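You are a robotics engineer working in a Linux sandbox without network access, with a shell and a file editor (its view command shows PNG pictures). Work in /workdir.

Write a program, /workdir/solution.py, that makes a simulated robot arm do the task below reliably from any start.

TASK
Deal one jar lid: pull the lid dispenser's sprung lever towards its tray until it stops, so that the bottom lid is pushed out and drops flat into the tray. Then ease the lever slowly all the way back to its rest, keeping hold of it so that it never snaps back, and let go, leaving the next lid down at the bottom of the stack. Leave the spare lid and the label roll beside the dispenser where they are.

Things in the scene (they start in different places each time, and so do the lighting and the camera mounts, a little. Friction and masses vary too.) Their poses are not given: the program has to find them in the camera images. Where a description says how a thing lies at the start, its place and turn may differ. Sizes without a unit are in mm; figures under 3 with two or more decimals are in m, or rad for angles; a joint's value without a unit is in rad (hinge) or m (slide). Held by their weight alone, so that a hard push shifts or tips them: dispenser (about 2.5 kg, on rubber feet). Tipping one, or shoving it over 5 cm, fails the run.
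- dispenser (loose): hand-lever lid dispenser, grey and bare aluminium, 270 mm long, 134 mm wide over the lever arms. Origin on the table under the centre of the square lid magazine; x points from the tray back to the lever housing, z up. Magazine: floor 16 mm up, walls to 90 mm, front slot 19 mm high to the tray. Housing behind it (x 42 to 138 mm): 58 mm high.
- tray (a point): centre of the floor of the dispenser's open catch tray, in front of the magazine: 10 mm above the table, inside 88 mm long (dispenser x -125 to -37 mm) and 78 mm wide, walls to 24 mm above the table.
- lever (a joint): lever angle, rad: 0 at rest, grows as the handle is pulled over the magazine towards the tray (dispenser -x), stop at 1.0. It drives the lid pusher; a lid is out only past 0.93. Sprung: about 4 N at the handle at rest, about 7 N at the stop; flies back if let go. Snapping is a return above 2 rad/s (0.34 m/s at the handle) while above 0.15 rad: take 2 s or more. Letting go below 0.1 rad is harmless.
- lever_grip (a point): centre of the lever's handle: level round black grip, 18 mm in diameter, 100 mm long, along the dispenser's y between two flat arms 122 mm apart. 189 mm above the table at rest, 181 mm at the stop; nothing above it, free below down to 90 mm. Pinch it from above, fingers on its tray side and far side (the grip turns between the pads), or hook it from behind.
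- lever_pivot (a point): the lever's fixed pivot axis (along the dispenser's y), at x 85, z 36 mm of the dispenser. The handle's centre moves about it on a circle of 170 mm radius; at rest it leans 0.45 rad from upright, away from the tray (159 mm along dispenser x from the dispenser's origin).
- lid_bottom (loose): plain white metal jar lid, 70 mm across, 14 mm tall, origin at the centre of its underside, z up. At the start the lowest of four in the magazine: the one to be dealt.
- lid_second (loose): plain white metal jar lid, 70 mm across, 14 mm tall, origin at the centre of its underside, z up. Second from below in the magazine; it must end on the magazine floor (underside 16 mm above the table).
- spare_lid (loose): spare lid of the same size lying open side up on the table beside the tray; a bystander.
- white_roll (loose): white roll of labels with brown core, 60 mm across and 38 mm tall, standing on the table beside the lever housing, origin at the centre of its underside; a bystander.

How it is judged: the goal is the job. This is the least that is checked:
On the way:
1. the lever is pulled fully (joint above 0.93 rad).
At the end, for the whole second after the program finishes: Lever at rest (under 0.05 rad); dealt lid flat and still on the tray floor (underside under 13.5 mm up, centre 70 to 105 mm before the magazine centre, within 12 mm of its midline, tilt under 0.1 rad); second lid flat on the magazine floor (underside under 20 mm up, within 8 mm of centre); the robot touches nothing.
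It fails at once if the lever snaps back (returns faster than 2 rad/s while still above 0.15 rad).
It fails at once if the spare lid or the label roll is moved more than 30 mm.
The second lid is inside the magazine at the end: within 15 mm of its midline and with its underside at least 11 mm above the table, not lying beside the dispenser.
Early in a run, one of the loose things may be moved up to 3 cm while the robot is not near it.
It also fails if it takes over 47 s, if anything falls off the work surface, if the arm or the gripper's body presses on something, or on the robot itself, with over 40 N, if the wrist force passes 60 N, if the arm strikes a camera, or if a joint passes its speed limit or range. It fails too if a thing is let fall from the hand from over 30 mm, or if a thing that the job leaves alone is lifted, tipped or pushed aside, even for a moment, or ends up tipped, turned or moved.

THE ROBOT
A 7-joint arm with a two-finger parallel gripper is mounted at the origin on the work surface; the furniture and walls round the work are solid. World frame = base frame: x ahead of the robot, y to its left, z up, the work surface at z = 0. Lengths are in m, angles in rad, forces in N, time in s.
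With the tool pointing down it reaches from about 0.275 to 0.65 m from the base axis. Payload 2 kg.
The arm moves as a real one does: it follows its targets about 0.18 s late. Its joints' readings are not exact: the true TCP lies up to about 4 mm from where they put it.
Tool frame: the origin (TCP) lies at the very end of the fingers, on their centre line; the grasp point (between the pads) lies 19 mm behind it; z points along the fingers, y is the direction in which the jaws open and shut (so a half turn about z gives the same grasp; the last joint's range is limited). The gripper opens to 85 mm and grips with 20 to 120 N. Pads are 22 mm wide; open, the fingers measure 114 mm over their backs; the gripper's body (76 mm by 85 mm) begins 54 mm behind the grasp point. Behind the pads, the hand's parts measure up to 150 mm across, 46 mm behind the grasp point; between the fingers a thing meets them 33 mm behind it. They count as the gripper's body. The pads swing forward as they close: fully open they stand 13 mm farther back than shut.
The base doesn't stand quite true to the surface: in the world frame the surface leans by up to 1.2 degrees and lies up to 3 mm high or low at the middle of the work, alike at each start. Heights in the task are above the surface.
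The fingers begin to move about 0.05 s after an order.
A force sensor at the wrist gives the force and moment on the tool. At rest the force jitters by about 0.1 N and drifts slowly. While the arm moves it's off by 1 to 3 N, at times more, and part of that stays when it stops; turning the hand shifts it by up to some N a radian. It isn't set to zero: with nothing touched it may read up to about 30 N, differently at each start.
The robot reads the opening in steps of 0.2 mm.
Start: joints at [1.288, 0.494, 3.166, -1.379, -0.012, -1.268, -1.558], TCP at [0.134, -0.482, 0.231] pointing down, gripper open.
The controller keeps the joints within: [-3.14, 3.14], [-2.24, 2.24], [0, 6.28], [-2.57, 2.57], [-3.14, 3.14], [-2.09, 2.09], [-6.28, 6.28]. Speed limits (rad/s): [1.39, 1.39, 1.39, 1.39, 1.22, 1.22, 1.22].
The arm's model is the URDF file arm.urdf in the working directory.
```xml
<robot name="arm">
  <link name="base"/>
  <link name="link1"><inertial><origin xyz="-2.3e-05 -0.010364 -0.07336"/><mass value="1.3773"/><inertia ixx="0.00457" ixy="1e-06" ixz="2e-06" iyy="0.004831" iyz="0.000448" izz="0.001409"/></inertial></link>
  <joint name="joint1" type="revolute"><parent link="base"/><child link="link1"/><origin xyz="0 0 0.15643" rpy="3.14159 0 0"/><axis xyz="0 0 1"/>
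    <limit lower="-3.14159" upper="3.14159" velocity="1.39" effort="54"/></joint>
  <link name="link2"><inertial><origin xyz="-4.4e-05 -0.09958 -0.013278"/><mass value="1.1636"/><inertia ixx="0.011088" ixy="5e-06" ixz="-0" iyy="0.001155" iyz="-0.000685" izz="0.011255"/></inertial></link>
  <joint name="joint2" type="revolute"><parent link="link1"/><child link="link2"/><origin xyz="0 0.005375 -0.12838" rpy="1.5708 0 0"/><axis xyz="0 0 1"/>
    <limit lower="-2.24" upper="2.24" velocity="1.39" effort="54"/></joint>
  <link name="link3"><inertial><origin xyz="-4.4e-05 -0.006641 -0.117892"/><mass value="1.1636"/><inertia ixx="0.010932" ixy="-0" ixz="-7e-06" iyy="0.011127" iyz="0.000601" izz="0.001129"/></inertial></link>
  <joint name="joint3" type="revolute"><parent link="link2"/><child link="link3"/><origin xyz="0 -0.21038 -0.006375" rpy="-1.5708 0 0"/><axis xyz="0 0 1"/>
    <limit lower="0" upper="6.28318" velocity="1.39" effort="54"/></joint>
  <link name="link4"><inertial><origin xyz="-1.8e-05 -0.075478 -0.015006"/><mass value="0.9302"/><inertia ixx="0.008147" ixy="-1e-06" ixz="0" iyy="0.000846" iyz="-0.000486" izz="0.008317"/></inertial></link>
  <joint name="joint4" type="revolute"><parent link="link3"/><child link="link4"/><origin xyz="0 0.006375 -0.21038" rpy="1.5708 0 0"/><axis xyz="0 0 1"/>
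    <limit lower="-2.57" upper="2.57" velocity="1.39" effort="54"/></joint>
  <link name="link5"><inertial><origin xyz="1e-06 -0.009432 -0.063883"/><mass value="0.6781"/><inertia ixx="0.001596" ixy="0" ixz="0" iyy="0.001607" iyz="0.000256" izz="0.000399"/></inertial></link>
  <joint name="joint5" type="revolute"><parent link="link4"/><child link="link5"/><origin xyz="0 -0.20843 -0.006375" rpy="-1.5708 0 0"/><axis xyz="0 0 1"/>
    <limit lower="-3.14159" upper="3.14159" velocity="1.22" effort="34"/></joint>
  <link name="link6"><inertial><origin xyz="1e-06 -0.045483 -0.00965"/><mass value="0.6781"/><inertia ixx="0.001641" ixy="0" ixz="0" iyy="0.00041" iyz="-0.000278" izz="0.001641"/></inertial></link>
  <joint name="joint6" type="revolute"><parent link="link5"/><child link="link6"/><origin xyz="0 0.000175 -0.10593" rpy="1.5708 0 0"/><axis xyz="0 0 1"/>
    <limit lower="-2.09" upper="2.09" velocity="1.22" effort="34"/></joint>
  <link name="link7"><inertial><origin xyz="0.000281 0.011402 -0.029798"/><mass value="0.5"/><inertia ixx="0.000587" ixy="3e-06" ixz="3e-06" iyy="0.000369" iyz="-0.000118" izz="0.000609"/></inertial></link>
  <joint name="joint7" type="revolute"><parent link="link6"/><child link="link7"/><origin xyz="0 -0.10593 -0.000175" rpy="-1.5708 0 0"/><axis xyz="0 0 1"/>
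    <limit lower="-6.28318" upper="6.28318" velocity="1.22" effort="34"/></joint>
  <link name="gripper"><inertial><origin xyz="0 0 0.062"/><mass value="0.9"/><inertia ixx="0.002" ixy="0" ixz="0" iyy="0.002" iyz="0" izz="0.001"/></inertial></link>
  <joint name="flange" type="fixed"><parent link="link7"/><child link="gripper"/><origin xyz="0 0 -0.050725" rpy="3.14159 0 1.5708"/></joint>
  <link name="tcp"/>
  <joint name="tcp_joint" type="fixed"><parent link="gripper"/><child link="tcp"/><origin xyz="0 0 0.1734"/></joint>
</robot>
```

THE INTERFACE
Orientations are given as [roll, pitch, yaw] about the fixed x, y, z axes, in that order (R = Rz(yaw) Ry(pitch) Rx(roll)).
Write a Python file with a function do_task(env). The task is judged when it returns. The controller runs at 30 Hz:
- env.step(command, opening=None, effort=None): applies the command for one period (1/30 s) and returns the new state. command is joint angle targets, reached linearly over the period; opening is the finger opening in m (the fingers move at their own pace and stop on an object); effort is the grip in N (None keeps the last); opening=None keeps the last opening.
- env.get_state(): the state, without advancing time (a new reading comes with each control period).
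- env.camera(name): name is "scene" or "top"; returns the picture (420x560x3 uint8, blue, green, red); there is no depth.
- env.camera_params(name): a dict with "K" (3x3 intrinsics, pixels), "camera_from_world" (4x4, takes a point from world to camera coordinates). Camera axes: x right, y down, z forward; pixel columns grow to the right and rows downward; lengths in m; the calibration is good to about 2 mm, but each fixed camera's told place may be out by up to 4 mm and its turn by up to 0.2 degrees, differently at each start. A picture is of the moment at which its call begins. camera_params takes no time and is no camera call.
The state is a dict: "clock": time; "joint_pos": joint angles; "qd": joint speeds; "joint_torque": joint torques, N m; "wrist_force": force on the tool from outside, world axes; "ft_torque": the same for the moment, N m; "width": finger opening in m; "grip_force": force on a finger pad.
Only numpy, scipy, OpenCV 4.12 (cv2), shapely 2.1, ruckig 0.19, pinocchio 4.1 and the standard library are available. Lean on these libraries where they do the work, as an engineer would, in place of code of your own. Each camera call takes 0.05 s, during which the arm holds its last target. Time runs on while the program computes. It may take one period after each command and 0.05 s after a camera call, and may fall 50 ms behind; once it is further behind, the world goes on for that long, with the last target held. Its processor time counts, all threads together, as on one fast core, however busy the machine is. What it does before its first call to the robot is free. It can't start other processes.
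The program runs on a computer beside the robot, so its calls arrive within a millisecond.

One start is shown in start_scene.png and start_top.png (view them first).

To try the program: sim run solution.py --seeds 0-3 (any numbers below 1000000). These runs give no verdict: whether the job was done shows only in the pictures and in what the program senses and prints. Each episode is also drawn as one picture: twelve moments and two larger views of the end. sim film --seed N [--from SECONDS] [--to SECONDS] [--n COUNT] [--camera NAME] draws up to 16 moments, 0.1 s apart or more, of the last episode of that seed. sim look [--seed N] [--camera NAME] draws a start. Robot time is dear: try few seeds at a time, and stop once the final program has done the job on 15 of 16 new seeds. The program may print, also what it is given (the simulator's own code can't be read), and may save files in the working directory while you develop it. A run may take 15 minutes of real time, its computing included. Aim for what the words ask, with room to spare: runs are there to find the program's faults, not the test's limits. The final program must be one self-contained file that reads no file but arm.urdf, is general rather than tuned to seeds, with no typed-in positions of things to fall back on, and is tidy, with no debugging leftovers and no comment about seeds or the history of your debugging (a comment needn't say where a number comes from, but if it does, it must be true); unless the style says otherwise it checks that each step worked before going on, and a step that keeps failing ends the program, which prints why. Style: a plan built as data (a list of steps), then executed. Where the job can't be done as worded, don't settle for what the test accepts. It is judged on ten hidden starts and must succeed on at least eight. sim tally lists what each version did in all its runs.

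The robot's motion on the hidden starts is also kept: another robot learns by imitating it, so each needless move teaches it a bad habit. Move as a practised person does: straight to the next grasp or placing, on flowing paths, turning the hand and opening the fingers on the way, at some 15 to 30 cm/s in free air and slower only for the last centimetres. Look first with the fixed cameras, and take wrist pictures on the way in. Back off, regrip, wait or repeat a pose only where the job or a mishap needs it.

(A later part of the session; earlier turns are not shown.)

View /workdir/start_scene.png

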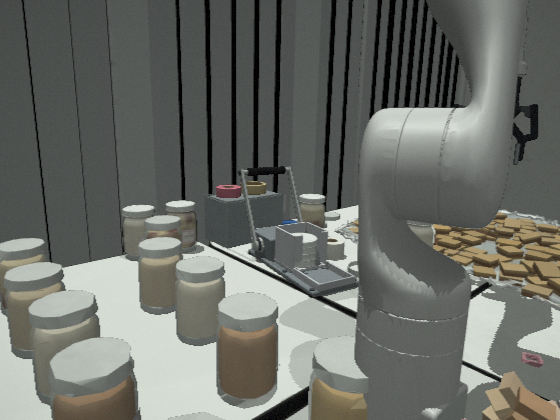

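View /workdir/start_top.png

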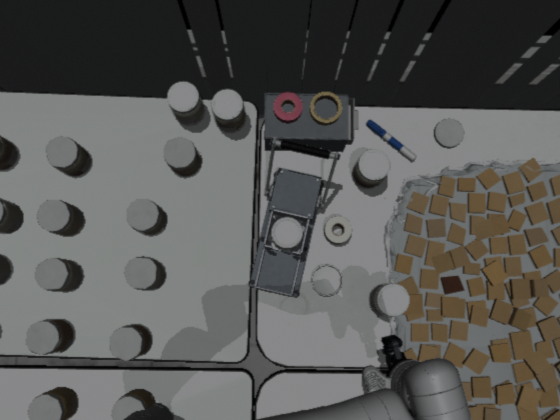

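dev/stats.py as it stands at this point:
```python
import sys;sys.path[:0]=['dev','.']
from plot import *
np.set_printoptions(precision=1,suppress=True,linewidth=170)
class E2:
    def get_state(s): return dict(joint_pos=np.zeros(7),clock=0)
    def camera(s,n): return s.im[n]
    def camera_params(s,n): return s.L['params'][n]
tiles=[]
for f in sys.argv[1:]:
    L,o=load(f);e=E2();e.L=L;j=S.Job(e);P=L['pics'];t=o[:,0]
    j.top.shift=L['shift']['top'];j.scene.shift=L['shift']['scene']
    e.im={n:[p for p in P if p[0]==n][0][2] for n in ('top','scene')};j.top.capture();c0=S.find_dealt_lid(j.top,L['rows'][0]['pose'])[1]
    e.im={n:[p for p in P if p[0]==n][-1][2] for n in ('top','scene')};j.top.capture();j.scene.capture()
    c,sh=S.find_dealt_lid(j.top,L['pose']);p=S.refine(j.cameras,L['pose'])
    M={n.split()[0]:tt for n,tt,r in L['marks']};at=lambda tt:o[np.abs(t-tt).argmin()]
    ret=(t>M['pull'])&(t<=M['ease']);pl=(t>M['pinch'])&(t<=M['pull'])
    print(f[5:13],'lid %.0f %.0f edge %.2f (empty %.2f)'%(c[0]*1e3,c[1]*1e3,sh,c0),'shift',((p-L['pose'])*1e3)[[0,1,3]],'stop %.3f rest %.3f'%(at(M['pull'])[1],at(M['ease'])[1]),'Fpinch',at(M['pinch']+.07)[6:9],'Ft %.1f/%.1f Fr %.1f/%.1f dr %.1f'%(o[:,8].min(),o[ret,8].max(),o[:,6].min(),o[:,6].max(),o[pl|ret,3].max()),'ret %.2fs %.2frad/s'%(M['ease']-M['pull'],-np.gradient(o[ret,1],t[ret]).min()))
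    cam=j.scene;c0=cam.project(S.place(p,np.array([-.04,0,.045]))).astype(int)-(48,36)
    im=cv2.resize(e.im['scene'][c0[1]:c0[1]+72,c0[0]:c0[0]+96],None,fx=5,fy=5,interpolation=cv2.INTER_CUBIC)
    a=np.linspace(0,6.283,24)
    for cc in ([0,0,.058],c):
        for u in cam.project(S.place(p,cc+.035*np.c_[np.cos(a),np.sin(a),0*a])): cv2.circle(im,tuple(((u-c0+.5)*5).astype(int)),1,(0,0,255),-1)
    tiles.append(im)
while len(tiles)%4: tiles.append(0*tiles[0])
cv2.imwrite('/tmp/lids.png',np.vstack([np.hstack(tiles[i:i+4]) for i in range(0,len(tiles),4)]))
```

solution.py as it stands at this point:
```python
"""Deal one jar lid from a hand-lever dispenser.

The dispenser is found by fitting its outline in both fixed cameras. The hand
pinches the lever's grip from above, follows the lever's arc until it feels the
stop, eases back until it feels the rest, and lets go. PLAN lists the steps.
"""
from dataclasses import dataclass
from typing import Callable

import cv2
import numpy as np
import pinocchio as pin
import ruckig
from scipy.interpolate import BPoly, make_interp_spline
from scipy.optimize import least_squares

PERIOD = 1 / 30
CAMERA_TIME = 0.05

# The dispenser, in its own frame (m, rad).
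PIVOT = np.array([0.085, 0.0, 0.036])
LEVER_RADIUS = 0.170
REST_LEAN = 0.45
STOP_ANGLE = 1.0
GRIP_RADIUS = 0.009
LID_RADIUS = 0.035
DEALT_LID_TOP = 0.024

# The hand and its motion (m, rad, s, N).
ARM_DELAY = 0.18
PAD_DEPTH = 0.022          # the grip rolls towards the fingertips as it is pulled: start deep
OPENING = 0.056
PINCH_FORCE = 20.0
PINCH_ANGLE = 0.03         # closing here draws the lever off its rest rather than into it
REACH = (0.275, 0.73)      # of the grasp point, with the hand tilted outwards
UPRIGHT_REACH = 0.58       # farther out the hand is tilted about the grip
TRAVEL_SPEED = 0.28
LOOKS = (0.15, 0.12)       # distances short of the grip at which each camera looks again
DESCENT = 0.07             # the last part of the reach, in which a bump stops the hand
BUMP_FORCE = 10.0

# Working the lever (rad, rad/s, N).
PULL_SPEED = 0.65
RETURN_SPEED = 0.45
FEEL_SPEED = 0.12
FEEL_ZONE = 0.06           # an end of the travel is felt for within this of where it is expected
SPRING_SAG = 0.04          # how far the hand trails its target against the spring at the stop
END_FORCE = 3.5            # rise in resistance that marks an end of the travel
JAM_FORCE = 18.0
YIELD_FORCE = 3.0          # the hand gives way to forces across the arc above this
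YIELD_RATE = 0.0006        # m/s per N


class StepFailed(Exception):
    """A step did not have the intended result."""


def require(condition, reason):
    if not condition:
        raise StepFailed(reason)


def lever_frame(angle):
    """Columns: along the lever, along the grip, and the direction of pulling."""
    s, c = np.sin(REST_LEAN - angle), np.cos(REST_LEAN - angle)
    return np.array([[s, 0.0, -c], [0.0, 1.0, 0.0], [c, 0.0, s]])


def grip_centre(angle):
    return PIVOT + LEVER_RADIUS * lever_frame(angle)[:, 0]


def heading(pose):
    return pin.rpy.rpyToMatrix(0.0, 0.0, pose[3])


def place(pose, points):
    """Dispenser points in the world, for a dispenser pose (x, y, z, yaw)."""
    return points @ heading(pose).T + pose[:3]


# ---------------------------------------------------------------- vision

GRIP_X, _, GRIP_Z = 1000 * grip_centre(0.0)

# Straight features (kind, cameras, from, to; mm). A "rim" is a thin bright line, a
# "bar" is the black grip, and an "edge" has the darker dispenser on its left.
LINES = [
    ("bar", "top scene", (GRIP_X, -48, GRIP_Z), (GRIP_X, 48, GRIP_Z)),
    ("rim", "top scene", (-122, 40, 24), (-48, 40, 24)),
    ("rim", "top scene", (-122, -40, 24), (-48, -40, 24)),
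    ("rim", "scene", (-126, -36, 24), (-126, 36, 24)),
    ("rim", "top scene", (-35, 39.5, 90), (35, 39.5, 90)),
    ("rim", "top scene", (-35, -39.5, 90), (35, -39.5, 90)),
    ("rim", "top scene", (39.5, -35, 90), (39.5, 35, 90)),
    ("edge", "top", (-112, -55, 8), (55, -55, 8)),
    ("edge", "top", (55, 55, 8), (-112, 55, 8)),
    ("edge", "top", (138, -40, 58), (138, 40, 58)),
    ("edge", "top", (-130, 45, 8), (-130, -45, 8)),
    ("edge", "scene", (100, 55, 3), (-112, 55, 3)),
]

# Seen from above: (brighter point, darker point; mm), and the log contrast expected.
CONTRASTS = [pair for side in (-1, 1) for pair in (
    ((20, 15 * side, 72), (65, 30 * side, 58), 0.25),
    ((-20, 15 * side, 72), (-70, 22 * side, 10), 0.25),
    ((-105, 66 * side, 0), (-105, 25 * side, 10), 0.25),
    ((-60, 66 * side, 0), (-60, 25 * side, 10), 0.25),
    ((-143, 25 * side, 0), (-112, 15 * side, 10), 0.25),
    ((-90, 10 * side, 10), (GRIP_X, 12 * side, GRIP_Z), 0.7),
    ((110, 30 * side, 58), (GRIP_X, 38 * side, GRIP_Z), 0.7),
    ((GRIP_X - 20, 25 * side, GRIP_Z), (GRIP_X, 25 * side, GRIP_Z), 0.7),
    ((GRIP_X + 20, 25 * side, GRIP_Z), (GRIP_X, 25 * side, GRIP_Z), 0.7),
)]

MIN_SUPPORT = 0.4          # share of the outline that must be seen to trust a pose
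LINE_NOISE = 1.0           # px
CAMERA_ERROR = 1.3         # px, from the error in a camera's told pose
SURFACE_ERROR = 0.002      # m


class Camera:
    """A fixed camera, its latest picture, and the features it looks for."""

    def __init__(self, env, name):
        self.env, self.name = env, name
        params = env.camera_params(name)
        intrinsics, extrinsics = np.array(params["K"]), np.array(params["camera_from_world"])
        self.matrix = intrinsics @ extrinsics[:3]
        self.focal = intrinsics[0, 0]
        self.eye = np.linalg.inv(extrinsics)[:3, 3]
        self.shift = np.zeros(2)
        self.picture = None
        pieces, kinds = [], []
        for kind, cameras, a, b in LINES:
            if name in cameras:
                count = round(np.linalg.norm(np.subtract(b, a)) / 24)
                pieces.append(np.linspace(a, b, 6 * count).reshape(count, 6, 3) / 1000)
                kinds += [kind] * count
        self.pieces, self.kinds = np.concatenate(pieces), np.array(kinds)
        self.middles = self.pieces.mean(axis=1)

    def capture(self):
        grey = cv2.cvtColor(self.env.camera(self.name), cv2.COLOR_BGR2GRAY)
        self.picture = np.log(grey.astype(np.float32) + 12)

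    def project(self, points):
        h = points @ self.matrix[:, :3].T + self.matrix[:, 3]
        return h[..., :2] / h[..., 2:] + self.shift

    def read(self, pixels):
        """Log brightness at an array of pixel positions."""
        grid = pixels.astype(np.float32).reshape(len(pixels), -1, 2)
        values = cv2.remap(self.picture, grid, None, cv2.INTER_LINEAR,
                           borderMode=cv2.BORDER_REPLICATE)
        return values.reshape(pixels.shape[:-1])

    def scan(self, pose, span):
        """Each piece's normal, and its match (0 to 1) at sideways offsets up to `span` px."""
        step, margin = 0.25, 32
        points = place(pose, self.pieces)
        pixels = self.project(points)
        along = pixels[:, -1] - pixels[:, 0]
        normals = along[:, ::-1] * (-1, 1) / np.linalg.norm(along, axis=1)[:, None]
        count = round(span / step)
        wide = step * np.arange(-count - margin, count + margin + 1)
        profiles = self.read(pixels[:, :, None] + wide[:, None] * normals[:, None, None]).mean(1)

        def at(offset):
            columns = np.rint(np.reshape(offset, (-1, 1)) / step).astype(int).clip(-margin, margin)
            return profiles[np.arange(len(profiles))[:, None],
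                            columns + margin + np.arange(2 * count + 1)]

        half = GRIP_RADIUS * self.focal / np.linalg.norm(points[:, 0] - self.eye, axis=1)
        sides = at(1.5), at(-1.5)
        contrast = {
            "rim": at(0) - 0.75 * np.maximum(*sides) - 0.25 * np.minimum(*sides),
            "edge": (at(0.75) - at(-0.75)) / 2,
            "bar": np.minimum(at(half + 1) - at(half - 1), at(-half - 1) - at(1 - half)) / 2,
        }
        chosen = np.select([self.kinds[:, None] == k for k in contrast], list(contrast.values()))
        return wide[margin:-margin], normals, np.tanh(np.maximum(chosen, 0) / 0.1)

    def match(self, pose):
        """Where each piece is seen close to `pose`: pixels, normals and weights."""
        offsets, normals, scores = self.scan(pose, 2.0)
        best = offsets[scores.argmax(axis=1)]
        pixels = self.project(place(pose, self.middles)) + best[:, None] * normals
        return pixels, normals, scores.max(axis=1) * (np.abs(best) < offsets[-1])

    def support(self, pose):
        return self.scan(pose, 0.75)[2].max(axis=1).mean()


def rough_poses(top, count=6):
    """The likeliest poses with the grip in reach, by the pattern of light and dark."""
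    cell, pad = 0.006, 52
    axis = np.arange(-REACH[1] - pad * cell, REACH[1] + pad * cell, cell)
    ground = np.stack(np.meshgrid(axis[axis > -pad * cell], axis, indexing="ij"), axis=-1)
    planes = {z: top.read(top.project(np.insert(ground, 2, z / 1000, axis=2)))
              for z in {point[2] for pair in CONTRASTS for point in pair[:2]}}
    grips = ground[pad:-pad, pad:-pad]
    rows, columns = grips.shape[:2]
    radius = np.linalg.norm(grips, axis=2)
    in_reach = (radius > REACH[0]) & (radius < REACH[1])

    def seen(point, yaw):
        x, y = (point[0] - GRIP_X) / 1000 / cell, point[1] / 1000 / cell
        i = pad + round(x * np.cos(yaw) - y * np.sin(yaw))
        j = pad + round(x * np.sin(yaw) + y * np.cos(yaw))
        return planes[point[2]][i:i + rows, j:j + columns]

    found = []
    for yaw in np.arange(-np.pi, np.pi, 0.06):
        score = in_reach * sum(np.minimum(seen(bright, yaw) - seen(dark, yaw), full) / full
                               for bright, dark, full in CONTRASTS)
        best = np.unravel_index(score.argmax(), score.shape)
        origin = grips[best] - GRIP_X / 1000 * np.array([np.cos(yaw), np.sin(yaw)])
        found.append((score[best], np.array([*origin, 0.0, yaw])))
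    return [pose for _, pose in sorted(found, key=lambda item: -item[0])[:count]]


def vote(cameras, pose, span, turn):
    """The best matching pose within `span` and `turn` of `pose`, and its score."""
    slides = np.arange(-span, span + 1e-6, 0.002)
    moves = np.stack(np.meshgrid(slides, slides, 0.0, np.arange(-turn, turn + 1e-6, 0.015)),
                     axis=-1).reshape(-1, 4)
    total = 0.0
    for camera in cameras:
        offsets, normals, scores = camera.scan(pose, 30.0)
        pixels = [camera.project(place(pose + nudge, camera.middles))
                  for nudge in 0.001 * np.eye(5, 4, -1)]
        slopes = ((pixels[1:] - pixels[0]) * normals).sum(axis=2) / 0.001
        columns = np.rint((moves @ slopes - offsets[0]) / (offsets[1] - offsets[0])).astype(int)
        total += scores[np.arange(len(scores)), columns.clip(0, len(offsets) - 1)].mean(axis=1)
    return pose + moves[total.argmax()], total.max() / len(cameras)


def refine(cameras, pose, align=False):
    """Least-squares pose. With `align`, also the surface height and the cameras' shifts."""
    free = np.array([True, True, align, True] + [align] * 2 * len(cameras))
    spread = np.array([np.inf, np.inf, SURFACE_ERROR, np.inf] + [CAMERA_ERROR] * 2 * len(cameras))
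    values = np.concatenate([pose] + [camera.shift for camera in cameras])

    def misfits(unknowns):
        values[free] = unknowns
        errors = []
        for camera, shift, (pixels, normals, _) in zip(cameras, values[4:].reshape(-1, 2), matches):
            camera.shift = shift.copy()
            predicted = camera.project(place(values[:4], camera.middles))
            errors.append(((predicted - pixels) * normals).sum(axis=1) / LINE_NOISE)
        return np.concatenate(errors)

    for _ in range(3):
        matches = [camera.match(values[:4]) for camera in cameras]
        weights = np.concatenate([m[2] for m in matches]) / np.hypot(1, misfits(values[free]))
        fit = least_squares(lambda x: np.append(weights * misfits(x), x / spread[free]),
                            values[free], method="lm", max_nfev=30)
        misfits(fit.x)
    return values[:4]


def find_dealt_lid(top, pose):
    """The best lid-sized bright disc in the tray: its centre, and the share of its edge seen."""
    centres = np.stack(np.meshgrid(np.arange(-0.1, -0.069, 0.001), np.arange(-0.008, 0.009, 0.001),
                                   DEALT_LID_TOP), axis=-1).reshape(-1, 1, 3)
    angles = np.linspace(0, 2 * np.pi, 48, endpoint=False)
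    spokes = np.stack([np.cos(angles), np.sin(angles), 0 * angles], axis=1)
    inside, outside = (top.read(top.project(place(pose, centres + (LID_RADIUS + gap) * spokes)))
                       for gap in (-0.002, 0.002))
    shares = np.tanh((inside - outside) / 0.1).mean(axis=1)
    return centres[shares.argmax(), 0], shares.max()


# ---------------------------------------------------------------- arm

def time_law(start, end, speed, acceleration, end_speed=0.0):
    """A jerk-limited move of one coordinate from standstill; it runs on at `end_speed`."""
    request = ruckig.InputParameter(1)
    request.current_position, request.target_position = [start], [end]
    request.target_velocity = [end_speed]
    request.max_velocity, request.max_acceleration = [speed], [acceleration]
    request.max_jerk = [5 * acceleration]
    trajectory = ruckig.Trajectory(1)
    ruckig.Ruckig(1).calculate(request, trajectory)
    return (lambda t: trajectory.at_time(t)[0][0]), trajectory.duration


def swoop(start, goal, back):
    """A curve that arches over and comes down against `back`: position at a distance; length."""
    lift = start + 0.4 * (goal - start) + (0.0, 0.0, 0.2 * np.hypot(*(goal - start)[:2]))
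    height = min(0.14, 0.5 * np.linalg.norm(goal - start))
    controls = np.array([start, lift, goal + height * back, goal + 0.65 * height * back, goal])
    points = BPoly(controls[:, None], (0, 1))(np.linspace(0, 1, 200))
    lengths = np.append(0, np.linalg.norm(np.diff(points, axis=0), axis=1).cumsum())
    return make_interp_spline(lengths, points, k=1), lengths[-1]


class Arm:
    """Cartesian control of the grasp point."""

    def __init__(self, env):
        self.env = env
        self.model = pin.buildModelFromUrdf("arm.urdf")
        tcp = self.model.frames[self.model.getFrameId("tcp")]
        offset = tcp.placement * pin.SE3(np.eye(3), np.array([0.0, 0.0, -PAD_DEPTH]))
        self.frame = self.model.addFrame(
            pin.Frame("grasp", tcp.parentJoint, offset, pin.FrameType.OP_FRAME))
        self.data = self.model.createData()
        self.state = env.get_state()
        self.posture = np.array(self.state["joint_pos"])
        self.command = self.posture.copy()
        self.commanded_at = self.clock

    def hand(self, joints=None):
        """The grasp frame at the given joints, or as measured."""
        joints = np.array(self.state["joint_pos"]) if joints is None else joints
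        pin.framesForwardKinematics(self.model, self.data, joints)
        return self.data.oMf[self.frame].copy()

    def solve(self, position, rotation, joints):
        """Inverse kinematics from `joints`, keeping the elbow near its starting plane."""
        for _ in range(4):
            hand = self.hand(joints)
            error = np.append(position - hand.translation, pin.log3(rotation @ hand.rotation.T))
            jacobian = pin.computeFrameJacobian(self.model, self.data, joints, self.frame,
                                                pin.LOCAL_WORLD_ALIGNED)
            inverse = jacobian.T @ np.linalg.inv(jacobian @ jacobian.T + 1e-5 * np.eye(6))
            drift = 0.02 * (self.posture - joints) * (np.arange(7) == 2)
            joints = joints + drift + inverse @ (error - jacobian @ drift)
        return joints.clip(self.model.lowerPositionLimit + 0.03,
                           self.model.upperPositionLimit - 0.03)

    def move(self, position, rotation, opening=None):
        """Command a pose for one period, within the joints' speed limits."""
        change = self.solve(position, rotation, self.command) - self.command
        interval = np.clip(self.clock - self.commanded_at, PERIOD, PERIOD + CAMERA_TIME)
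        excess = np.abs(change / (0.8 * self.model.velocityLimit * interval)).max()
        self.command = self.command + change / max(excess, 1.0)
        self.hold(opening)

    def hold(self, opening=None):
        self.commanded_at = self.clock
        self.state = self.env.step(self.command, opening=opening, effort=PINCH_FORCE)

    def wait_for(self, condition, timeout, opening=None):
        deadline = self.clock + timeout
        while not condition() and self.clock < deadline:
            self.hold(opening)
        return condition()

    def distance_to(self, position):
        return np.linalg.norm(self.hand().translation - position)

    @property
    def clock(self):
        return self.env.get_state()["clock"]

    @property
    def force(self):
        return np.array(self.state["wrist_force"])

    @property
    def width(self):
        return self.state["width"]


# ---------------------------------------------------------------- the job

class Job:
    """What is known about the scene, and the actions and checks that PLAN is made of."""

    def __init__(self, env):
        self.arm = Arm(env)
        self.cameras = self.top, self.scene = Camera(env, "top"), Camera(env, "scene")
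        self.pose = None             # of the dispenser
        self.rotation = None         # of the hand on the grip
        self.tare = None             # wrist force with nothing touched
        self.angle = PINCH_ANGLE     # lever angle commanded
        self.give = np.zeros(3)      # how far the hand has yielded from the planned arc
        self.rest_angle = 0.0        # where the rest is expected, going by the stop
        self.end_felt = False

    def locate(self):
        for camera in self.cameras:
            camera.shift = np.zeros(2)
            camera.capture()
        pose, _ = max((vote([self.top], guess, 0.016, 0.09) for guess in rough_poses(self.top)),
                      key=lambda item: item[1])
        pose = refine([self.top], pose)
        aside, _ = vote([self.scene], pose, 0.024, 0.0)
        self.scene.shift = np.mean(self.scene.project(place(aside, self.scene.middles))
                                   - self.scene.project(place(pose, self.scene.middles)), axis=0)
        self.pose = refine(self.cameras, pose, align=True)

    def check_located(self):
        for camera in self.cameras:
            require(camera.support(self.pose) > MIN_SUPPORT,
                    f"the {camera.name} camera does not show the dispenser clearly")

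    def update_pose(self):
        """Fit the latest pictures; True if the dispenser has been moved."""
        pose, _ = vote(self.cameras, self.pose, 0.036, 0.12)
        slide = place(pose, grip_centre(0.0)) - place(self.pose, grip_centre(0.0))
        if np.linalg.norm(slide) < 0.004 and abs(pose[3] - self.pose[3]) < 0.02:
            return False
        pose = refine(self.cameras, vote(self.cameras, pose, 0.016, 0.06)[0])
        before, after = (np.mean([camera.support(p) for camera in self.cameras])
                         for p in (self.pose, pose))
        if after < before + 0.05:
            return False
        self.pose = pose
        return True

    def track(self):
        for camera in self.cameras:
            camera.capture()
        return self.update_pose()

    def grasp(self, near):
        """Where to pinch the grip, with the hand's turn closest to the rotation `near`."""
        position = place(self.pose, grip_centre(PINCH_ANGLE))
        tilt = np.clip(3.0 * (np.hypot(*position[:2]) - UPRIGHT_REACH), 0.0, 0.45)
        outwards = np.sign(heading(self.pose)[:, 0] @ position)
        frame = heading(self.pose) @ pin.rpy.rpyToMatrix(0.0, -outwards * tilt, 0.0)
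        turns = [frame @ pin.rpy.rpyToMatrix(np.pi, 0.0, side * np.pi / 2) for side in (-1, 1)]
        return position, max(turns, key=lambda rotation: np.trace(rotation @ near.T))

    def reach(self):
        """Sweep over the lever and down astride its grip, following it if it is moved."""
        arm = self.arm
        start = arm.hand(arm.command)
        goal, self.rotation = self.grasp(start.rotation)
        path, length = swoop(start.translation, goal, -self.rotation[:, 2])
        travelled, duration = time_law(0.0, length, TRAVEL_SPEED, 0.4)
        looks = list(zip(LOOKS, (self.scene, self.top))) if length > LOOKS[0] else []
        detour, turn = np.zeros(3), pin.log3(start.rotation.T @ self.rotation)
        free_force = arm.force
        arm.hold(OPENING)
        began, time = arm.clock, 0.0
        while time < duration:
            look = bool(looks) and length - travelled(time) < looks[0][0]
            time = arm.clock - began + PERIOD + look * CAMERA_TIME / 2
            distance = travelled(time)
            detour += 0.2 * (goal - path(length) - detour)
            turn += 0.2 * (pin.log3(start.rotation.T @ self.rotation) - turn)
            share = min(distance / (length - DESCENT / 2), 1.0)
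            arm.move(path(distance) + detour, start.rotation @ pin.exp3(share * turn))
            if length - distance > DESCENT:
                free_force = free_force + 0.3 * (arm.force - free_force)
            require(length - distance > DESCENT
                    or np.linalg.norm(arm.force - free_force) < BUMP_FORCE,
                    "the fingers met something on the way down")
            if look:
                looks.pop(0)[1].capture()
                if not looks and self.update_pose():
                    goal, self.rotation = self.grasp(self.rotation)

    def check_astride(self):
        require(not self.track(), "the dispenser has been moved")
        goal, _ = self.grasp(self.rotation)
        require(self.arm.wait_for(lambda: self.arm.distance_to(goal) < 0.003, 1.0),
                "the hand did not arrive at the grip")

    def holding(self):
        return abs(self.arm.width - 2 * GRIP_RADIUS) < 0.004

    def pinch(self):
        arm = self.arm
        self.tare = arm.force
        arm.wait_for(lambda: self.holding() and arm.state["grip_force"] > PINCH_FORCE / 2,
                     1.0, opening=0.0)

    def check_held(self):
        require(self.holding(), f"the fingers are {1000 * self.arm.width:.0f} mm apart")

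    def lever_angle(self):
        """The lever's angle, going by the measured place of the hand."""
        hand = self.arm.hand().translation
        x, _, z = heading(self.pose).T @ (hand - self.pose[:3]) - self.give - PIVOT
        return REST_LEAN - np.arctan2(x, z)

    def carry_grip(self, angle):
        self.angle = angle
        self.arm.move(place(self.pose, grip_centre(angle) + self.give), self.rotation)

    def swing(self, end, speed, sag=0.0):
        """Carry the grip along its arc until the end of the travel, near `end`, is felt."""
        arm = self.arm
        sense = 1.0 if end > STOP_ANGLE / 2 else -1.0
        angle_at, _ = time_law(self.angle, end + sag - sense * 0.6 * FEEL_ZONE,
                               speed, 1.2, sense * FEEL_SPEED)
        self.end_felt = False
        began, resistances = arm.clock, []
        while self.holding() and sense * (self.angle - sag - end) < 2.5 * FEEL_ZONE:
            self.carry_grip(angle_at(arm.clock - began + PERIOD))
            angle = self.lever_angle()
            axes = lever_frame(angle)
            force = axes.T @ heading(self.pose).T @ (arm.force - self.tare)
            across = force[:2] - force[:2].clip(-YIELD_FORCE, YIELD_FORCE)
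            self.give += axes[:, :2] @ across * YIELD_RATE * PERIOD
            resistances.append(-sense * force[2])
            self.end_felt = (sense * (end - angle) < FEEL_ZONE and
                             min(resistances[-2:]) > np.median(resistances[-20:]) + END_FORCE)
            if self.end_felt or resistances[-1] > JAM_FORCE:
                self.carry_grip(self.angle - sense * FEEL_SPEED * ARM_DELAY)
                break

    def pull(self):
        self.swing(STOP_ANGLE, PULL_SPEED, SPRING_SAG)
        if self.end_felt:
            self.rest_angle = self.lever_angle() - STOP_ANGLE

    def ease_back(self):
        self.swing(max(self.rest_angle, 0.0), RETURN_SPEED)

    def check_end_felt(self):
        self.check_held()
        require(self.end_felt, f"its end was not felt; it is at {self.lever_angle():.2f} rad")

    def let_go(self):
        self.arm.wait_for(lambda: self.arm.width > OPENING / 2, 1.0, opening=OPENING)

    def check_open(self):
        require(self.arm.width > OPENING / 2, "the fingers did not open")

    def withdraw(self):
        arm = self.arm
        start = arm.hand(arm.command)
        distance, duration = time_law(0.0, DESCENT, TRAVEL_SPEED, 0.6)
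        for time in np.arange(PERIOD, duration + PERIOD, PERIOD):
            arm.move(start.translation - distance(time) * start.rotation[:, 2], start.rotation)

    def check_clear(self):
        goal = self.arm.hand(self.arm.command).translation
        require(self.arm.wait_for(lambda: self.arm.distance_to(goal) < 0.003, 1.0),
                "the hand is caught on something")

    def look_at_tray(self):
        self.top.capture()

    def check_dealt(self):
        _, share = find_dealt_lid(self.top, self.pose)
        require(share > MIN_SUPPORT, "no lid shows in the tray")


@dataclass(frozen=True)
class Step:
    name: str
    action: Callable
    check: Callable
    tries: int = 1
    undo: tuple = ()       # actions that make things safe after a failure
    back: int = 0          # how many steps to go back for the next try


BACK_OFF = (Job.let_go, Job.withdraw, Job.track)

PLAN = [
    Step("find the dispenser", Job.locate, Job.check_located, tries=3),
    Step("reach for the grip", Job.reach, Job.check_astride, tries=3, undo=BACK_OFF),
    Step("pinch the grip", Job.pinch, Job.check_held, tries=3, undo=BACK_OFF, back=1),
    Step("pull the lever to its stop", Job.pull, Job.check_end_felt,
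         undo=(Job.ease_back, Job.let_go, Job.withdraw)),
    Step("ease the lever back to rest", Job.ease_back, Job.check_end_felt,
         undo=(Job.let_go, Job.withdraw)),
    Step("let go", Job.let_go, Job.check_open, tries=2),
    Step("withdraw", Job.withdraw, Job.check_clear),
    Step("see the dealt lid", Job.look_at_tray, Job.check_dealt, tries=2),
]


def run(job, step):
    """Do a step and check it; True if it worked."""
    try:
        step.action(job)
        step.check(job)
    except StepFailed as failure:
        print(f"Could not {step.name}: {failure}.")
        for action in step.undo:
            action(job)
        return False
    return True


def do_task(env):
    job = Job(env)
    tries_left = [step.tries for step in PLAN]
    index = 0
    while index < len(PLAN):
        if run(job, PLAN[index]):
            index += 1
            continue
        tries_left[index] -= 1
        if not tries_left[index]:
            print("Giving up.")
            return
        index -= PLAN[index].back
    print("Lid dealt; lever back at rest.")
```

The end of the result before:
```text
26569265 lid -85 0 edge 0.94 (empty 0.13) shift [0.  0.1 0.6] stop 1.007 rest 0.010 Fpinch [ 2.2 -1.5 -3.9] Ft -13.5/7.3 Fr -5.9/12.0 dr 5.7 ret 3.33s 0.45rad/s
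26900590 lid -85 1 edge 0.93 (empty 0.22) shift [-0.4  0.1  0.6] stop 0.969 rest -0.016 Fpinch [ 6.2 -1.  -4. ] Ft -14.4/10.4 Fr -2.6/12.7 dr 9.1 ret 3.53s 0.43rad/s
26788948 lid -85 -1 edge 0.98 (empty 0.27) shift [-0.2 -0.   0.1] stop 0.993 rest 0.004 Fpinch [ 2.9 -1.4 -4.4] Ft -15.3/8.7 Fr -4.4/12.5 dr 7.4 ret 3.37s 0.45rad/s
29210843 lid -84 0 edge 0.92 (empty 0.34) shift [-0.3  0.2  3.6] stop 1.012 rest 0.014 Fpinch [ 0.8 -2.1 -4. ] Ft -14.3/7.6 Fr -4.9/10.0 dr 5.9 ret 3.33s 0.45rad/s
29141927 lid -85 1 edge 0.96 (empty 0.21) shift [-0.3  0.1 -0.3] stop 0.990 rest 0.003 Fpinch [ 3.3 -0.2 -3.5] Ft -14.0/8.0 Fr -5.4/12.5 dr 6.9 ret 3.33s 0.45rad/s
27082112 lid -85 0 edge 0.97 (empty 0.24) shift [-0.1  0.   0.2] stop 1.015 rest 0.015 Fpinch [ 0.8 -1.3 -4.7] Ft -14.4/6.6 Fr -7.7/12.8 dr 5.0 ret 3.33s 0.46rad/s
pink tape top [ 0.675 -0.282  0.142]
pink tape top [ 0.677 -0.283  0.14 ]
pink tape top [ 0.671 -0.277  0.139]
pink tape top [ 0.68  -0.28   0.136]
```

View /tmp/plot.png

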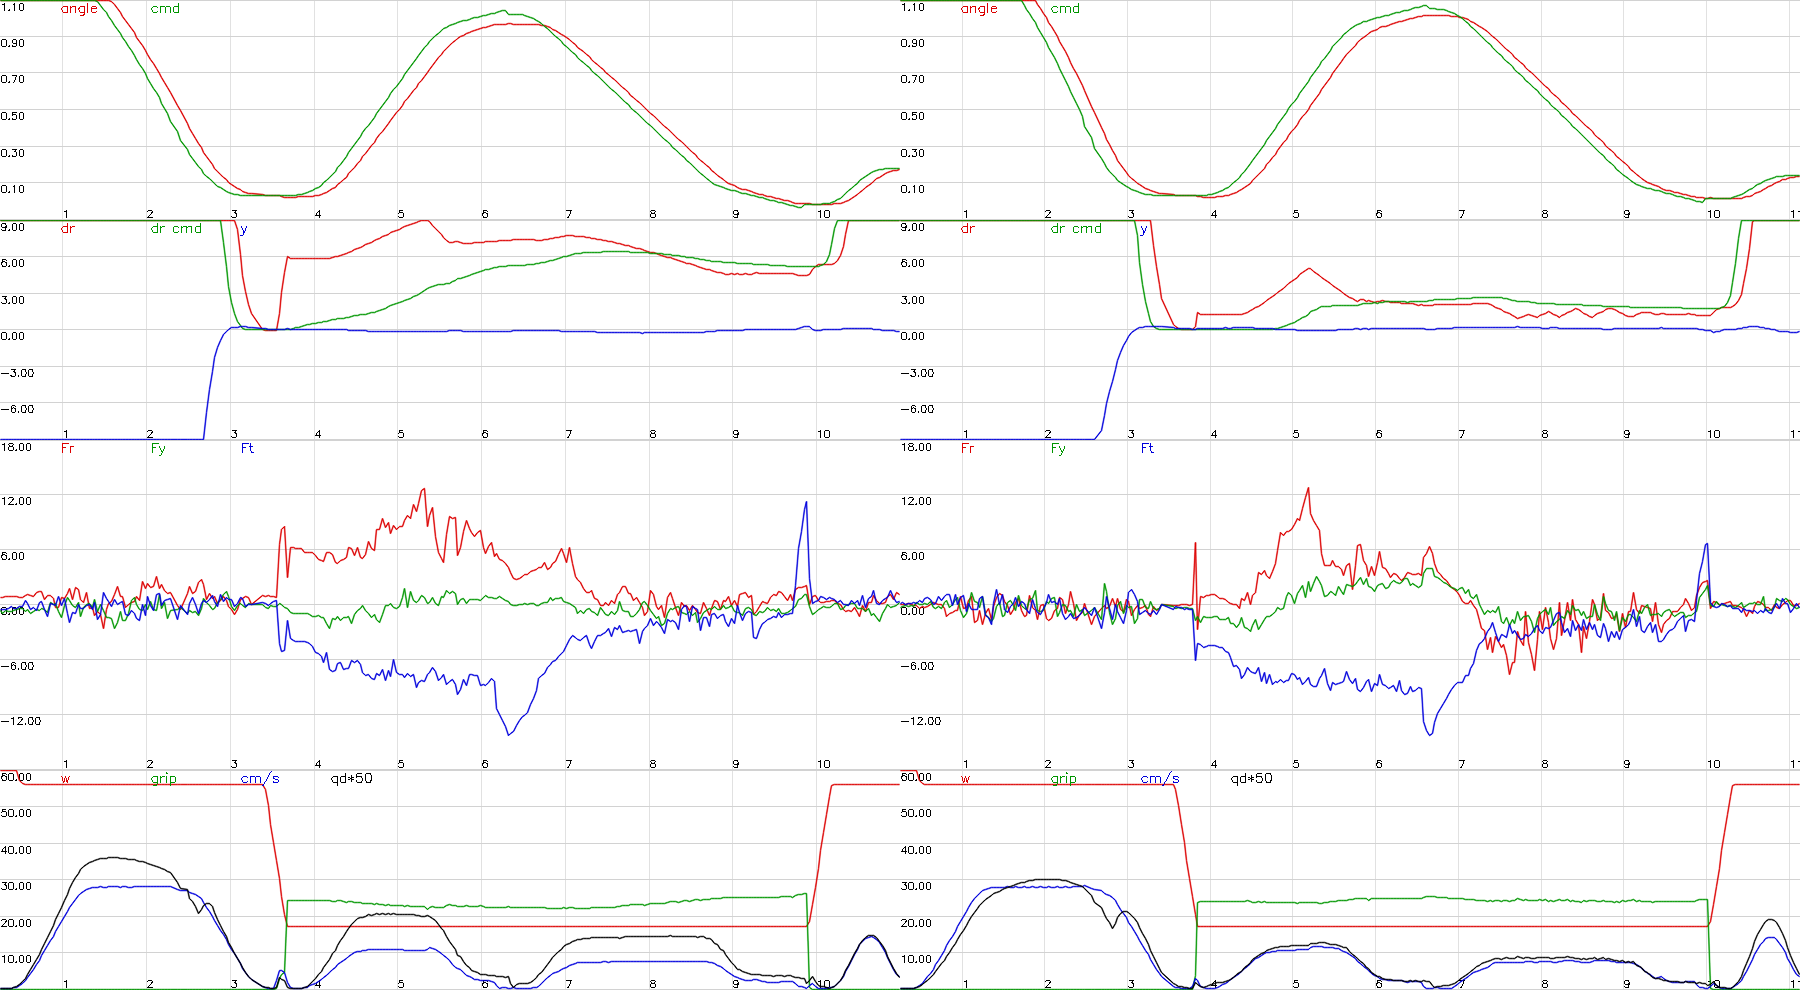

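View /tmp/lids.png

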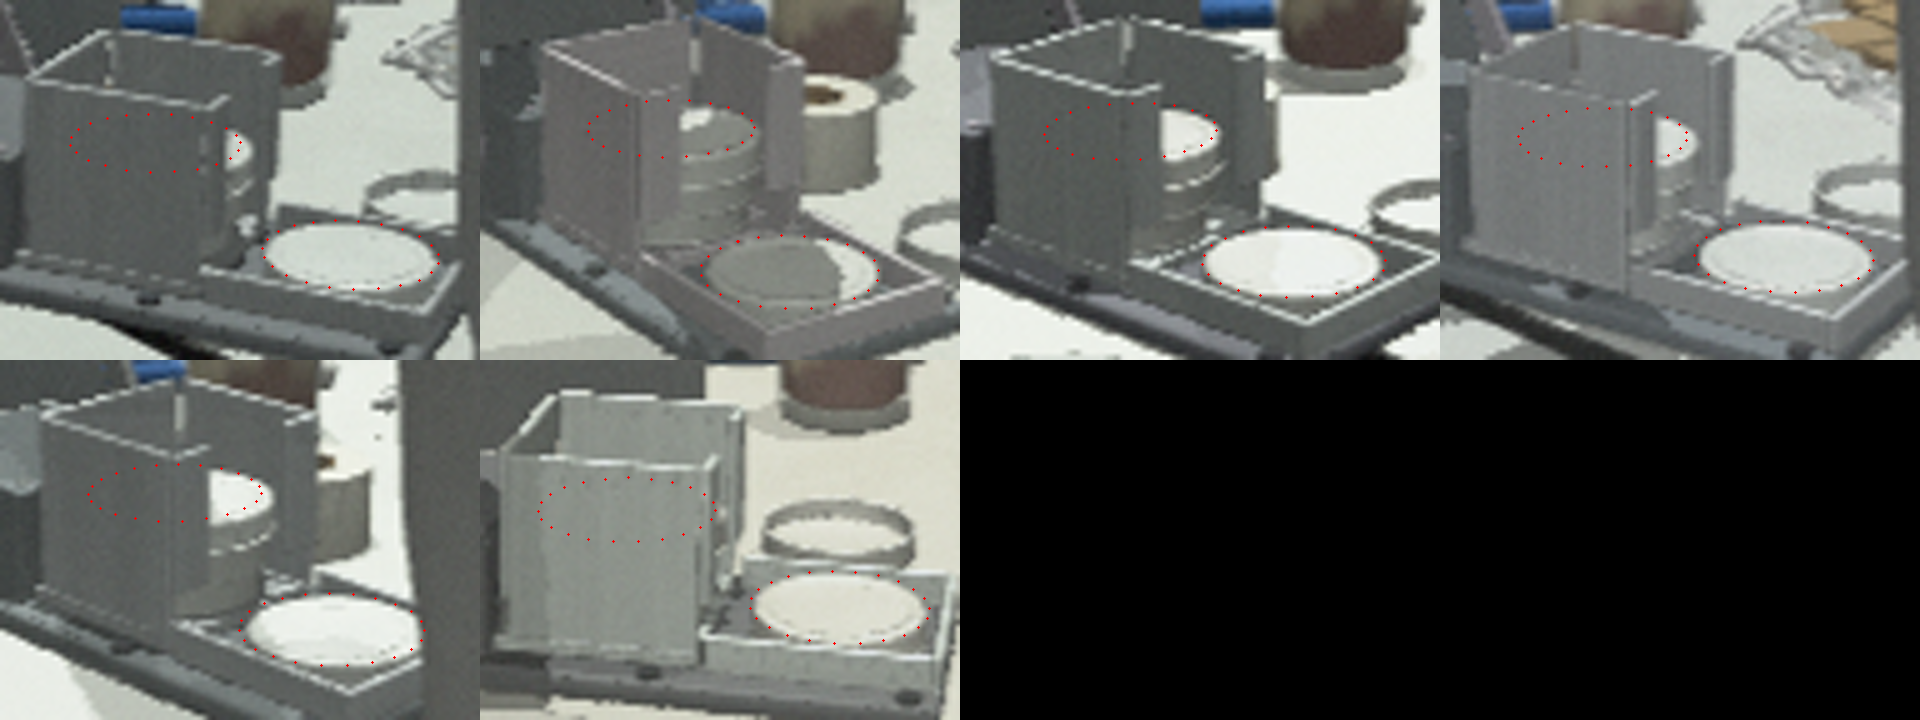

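```bash
cd /workdir; python - <<'E'
s=open('solution.py').read()
def rep(a,b):
    global s
    assert a in s,a
    s=s.replace(a,b)
a=s.index('# Working the lever');b=s.index('class StepFailed')
s=s[:a]+'''# Working the lever (rad, rad/s, N).
PULL_SPEEDS = (0.65, 0.11)     # along the arc, and while feeling for the end of the travel
RETURN_SPEEDS = (0.45, 0.06)
FEEL_ZONE = 0.06           # an end of the travel is felt for within this of where it is expected
SPRING_SAG = 0.04          # how far the hand trails its target against the spring at the stop
SAFE_ANGLE = 0.1           # the lever may be let go below this
END_FORCE = 3.0            # rise in resistance that marks an end of the travel
JAM_FORCE = 18.0
YIELD_FORCE = 3.0          # the hand gives way to forces across the arc above this
YIELD_RATE = 0.001         # m/s per N


'''+s[b:]
rep("PINCH_ANGLE = 0.03  ","PINCH_ANGLE = 0.025 ")
rep("def swing(self, end, speed, sag=0.0):","def swing(self, end, speed, feel_speed, sag=0.0):")
rep('''end + sag - sense * 0.6 * FEEL_ZONE,
                               speed, 1.2, sense * FEEL_SPEED)''','''end + sag - sense * FEEL_ZONE / 2,
                               speed, 1.2, sense * feel_speed)''')
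rep("sense * FEEL_SPEED * ARM_DELAY","sense * feel_speed * ARM_DELAY")
rep("STOP_ANGLE, PULL_SPEED, SPRING_SAG","STOP_ANGLE, *PULL_SPEEDS, sag=SPRING_SAG")
rep("0.0), RETURN_SPEED)","0.0), *RETURN_SPEEDS)")
rep('''def find_dealt_lid(top, pose):
    """The best lid-sized bright disc in the tray: its centre, and the share of its edge seen."""''','''def dealt_lid_support(top, pose):
    """The share of its edge seen, for the likeliest lid-sized bright disc in the tray."""''')
rep('''    shares = np.tanh((inside - outside) / 0.1).mean(axis=1)
    return centres[shares.argmax(), 0], shares.max()
''','''    return np.tanh((inside - outside) / 0.1).mean(axis=1).max()
''')
rep('''        _, share = find_dealt_lid(self.top, self.pose)
        require(share > MIN_SUPPORT, "no lid shows in the tray")''','''        require(dealt_lid_support(self.top, self.pose) > MIN_LID_SUPPORT,
                "no lid shows in the tray")''')
rep('''LINE_NOISE =''','''MIN_LID_SUPPORT = 0.6      # the same for the dealt lid
LINE_NOISE =''')
rep('''            require(length - distance > DESCENT
                    or np.linalg.norm(arm.force - free_force) < BUMP_FORCE,
                    "the fingers met something on the way down")
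''','''            elif np.linalg.norm(arm.force - free_force) > BUMP_FORCE:
                arm.halt()
                raise StepFailed("the fingers met something on the way down")
''')
rep('''    def wait_for(self''','''    def halt(self):
        """Drop the targets that the arm has yet to catch up with."""
        self.command = np.array(self.state["joint_pos"])
        self.hold()

    def wait_for(self''')
rep('''    def look_at_tray''','''    def back_off(self):
        """Let go and withdraw, unless that would let the lever fly back."""
        if not self.holding() or self.lever_angle() < SAFE_ANGLE:
            self.let_go()
            self.withdraw()

    def look_at_tray''')
a=s.index('BACK_OFF = ');b=s.index('    Step("let go"')
s=s[:a]+'''PLAN = [
    Step("find the dispenser", Job.locate, Job.check_located, tries=3),
    Step("reach for the grip", Job.reach, Job.check_astride,
         tries=3, undo=(Job.back_off, Job.track)),
    Step("pinch the grip", Job.pinch, Job.check_held,
         tries=3, undo=(Job.back_off, Job.track), back=1),
    Step("pull the lever to its stop", Job.pull, Job.check_end_felt,
         undo=(Job.ease_back, Job.back_off)),
    Step("ease the lever back to rest", Job.ease_back, Job.check_end_felt, undo=(Job.back_off,)),
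'''+s[b:]
open('solution.py','w').write(s)
t=open('dev/stats.py').read()
t=t.replace("tiles=[]\n",'''def fdl(top,pose):
    C=np.stack(np.meshgrid(np.arange(-0.11,-0.06,0.001),np.arange(-0.012,0.013,0.001),.024),-1).reshape(-1,1,3);a=np.linspace(0,6.283,48);sp=np.c_[np.cos(a),np.sin(a),0*a]
    i,o=(top.read(top.project(S.place(pose,C+(.035+g)*sp))) for g in (-.002,.002));sh=np.tanh((i-o)/.1).mean(1);return C[sh.argmax(),0],sh.max()
tiles=[]
''',1).replace("S.find_dealt_lid","fdl")
open('dev/stats.py','w').write(t)
E
cat > dev/injA.txt <<'E'
# the estimate is made stale after the first look, as by a shove
_loc=Job.check_located
def _bad(j):
    _loc(j); j.pose=j.pose+[-.024,.018,0,.05]
PLAN[0]=Step(PLAN[0].name,PLAN[0].action,_bad)
E
cat > dev/injB.txt <<'E'
_loc=Job.check_located
def _bad(j):
    _loc(j); j.pose=j.pose+[*(heading(j.pose)[:2,0]*-.028),0,0]
PLAN[0]=Step(PLAN[0].name,PLAN[0].action,_bad)
_up=Job.update_pose;_n=[0]
def _skip(j):
    _n[0]+=1
    return _up(j) if _n[0]>1 else False
Job.update_pose=_skip
E
cat solution.py dev/injA.txt dev/wrap.txt > injA.py; cat solution.py dev/injB.txt dev/wrap.txt > injB.py
(sim run injA.py --seeds 0; sim run injB.py --seeds 9) | tee /tmp/out.txt;F=$(grep -o 'logs/[0-9]*.pkl' /tmp/out.txt); python dev/stats.py $F; python dev/plot.py $F
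```

View /tmp/plot.png

```text
seed 0: ran (12.63 s, 0.12 s of it while the program computed)
  peaks (forces smoothed over 0.04 s; joint_speed as a share of its limit): {'wrist_N': 15.2, 'joint_speed': 0.61}
  printed:
    Lid dealt; lever back at rest.
    logs/26275253.pkl [('find', 0.22), ('reach', 3.15), ('pinch', 3.48), ('pull', 6.22), ('ease', 10.05), ('let', 10.22), ('withdraw', 11.18), ('see', 11.23)] pose [ 0.4082 -0.2822  0.0007 -0.185 ] -> [ 0.4308 -0.3002  0.0007 -0.2323]
seed 0 drawn, picture: /workdir/pics/film_21_0.png
1 run
seed 9: ran (14.9 s, 0.12 s of it while the program computed)
  peaks (forces smoothed over 0.04 s; joint_speed as a share of its limit): {'wrist_N': 29.61, 'joint_speed': 0.39}
  printed:
    Could not reach for the grip: the fingers met something on the way down.
    Lid dealt; lever back at rest.
    logs/26169276.pkl [('find', 0.22), ('reach', 3.82), ('reach', 5.18), ('pinch', 5.52), ('pull', 8.55), ('ease', 12.32), ('let', 12.48), ('withdraw', 13.45), ('see', 13.5)] pose [ 3.878e-01 -3.422e-01  3.000e-04  6.392e-01] -> [ 4.101e-01 -3.256e-01  3.000e-04  6.397e-01]
seed 9 drawn, picture: /workdir/pics/film_22_9.png
1 run
26275253 lid -85 2 edge 0.96 (empty 0.28) shift [ 0.6  0.2 -2.2] stop 0.984 rest 0.010 Fpinch [ 3.2 -0.2 -3.7] Ft -13.4/5.0 Fr -3.4/12.8 dr 9.2 ret 3.83s 0.45rad/s
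26169276 lid -84 0 edge 0.99 (empty 0.25) shift [0.1 0.3 0.6] stop 1.027 rest 0.039 Fpinch [0.4 0.3 2.3] Ft -13.8/3.4 Fr -6.8/32.2 dr 5.3 ret 3.77s 0.44rad/s
```

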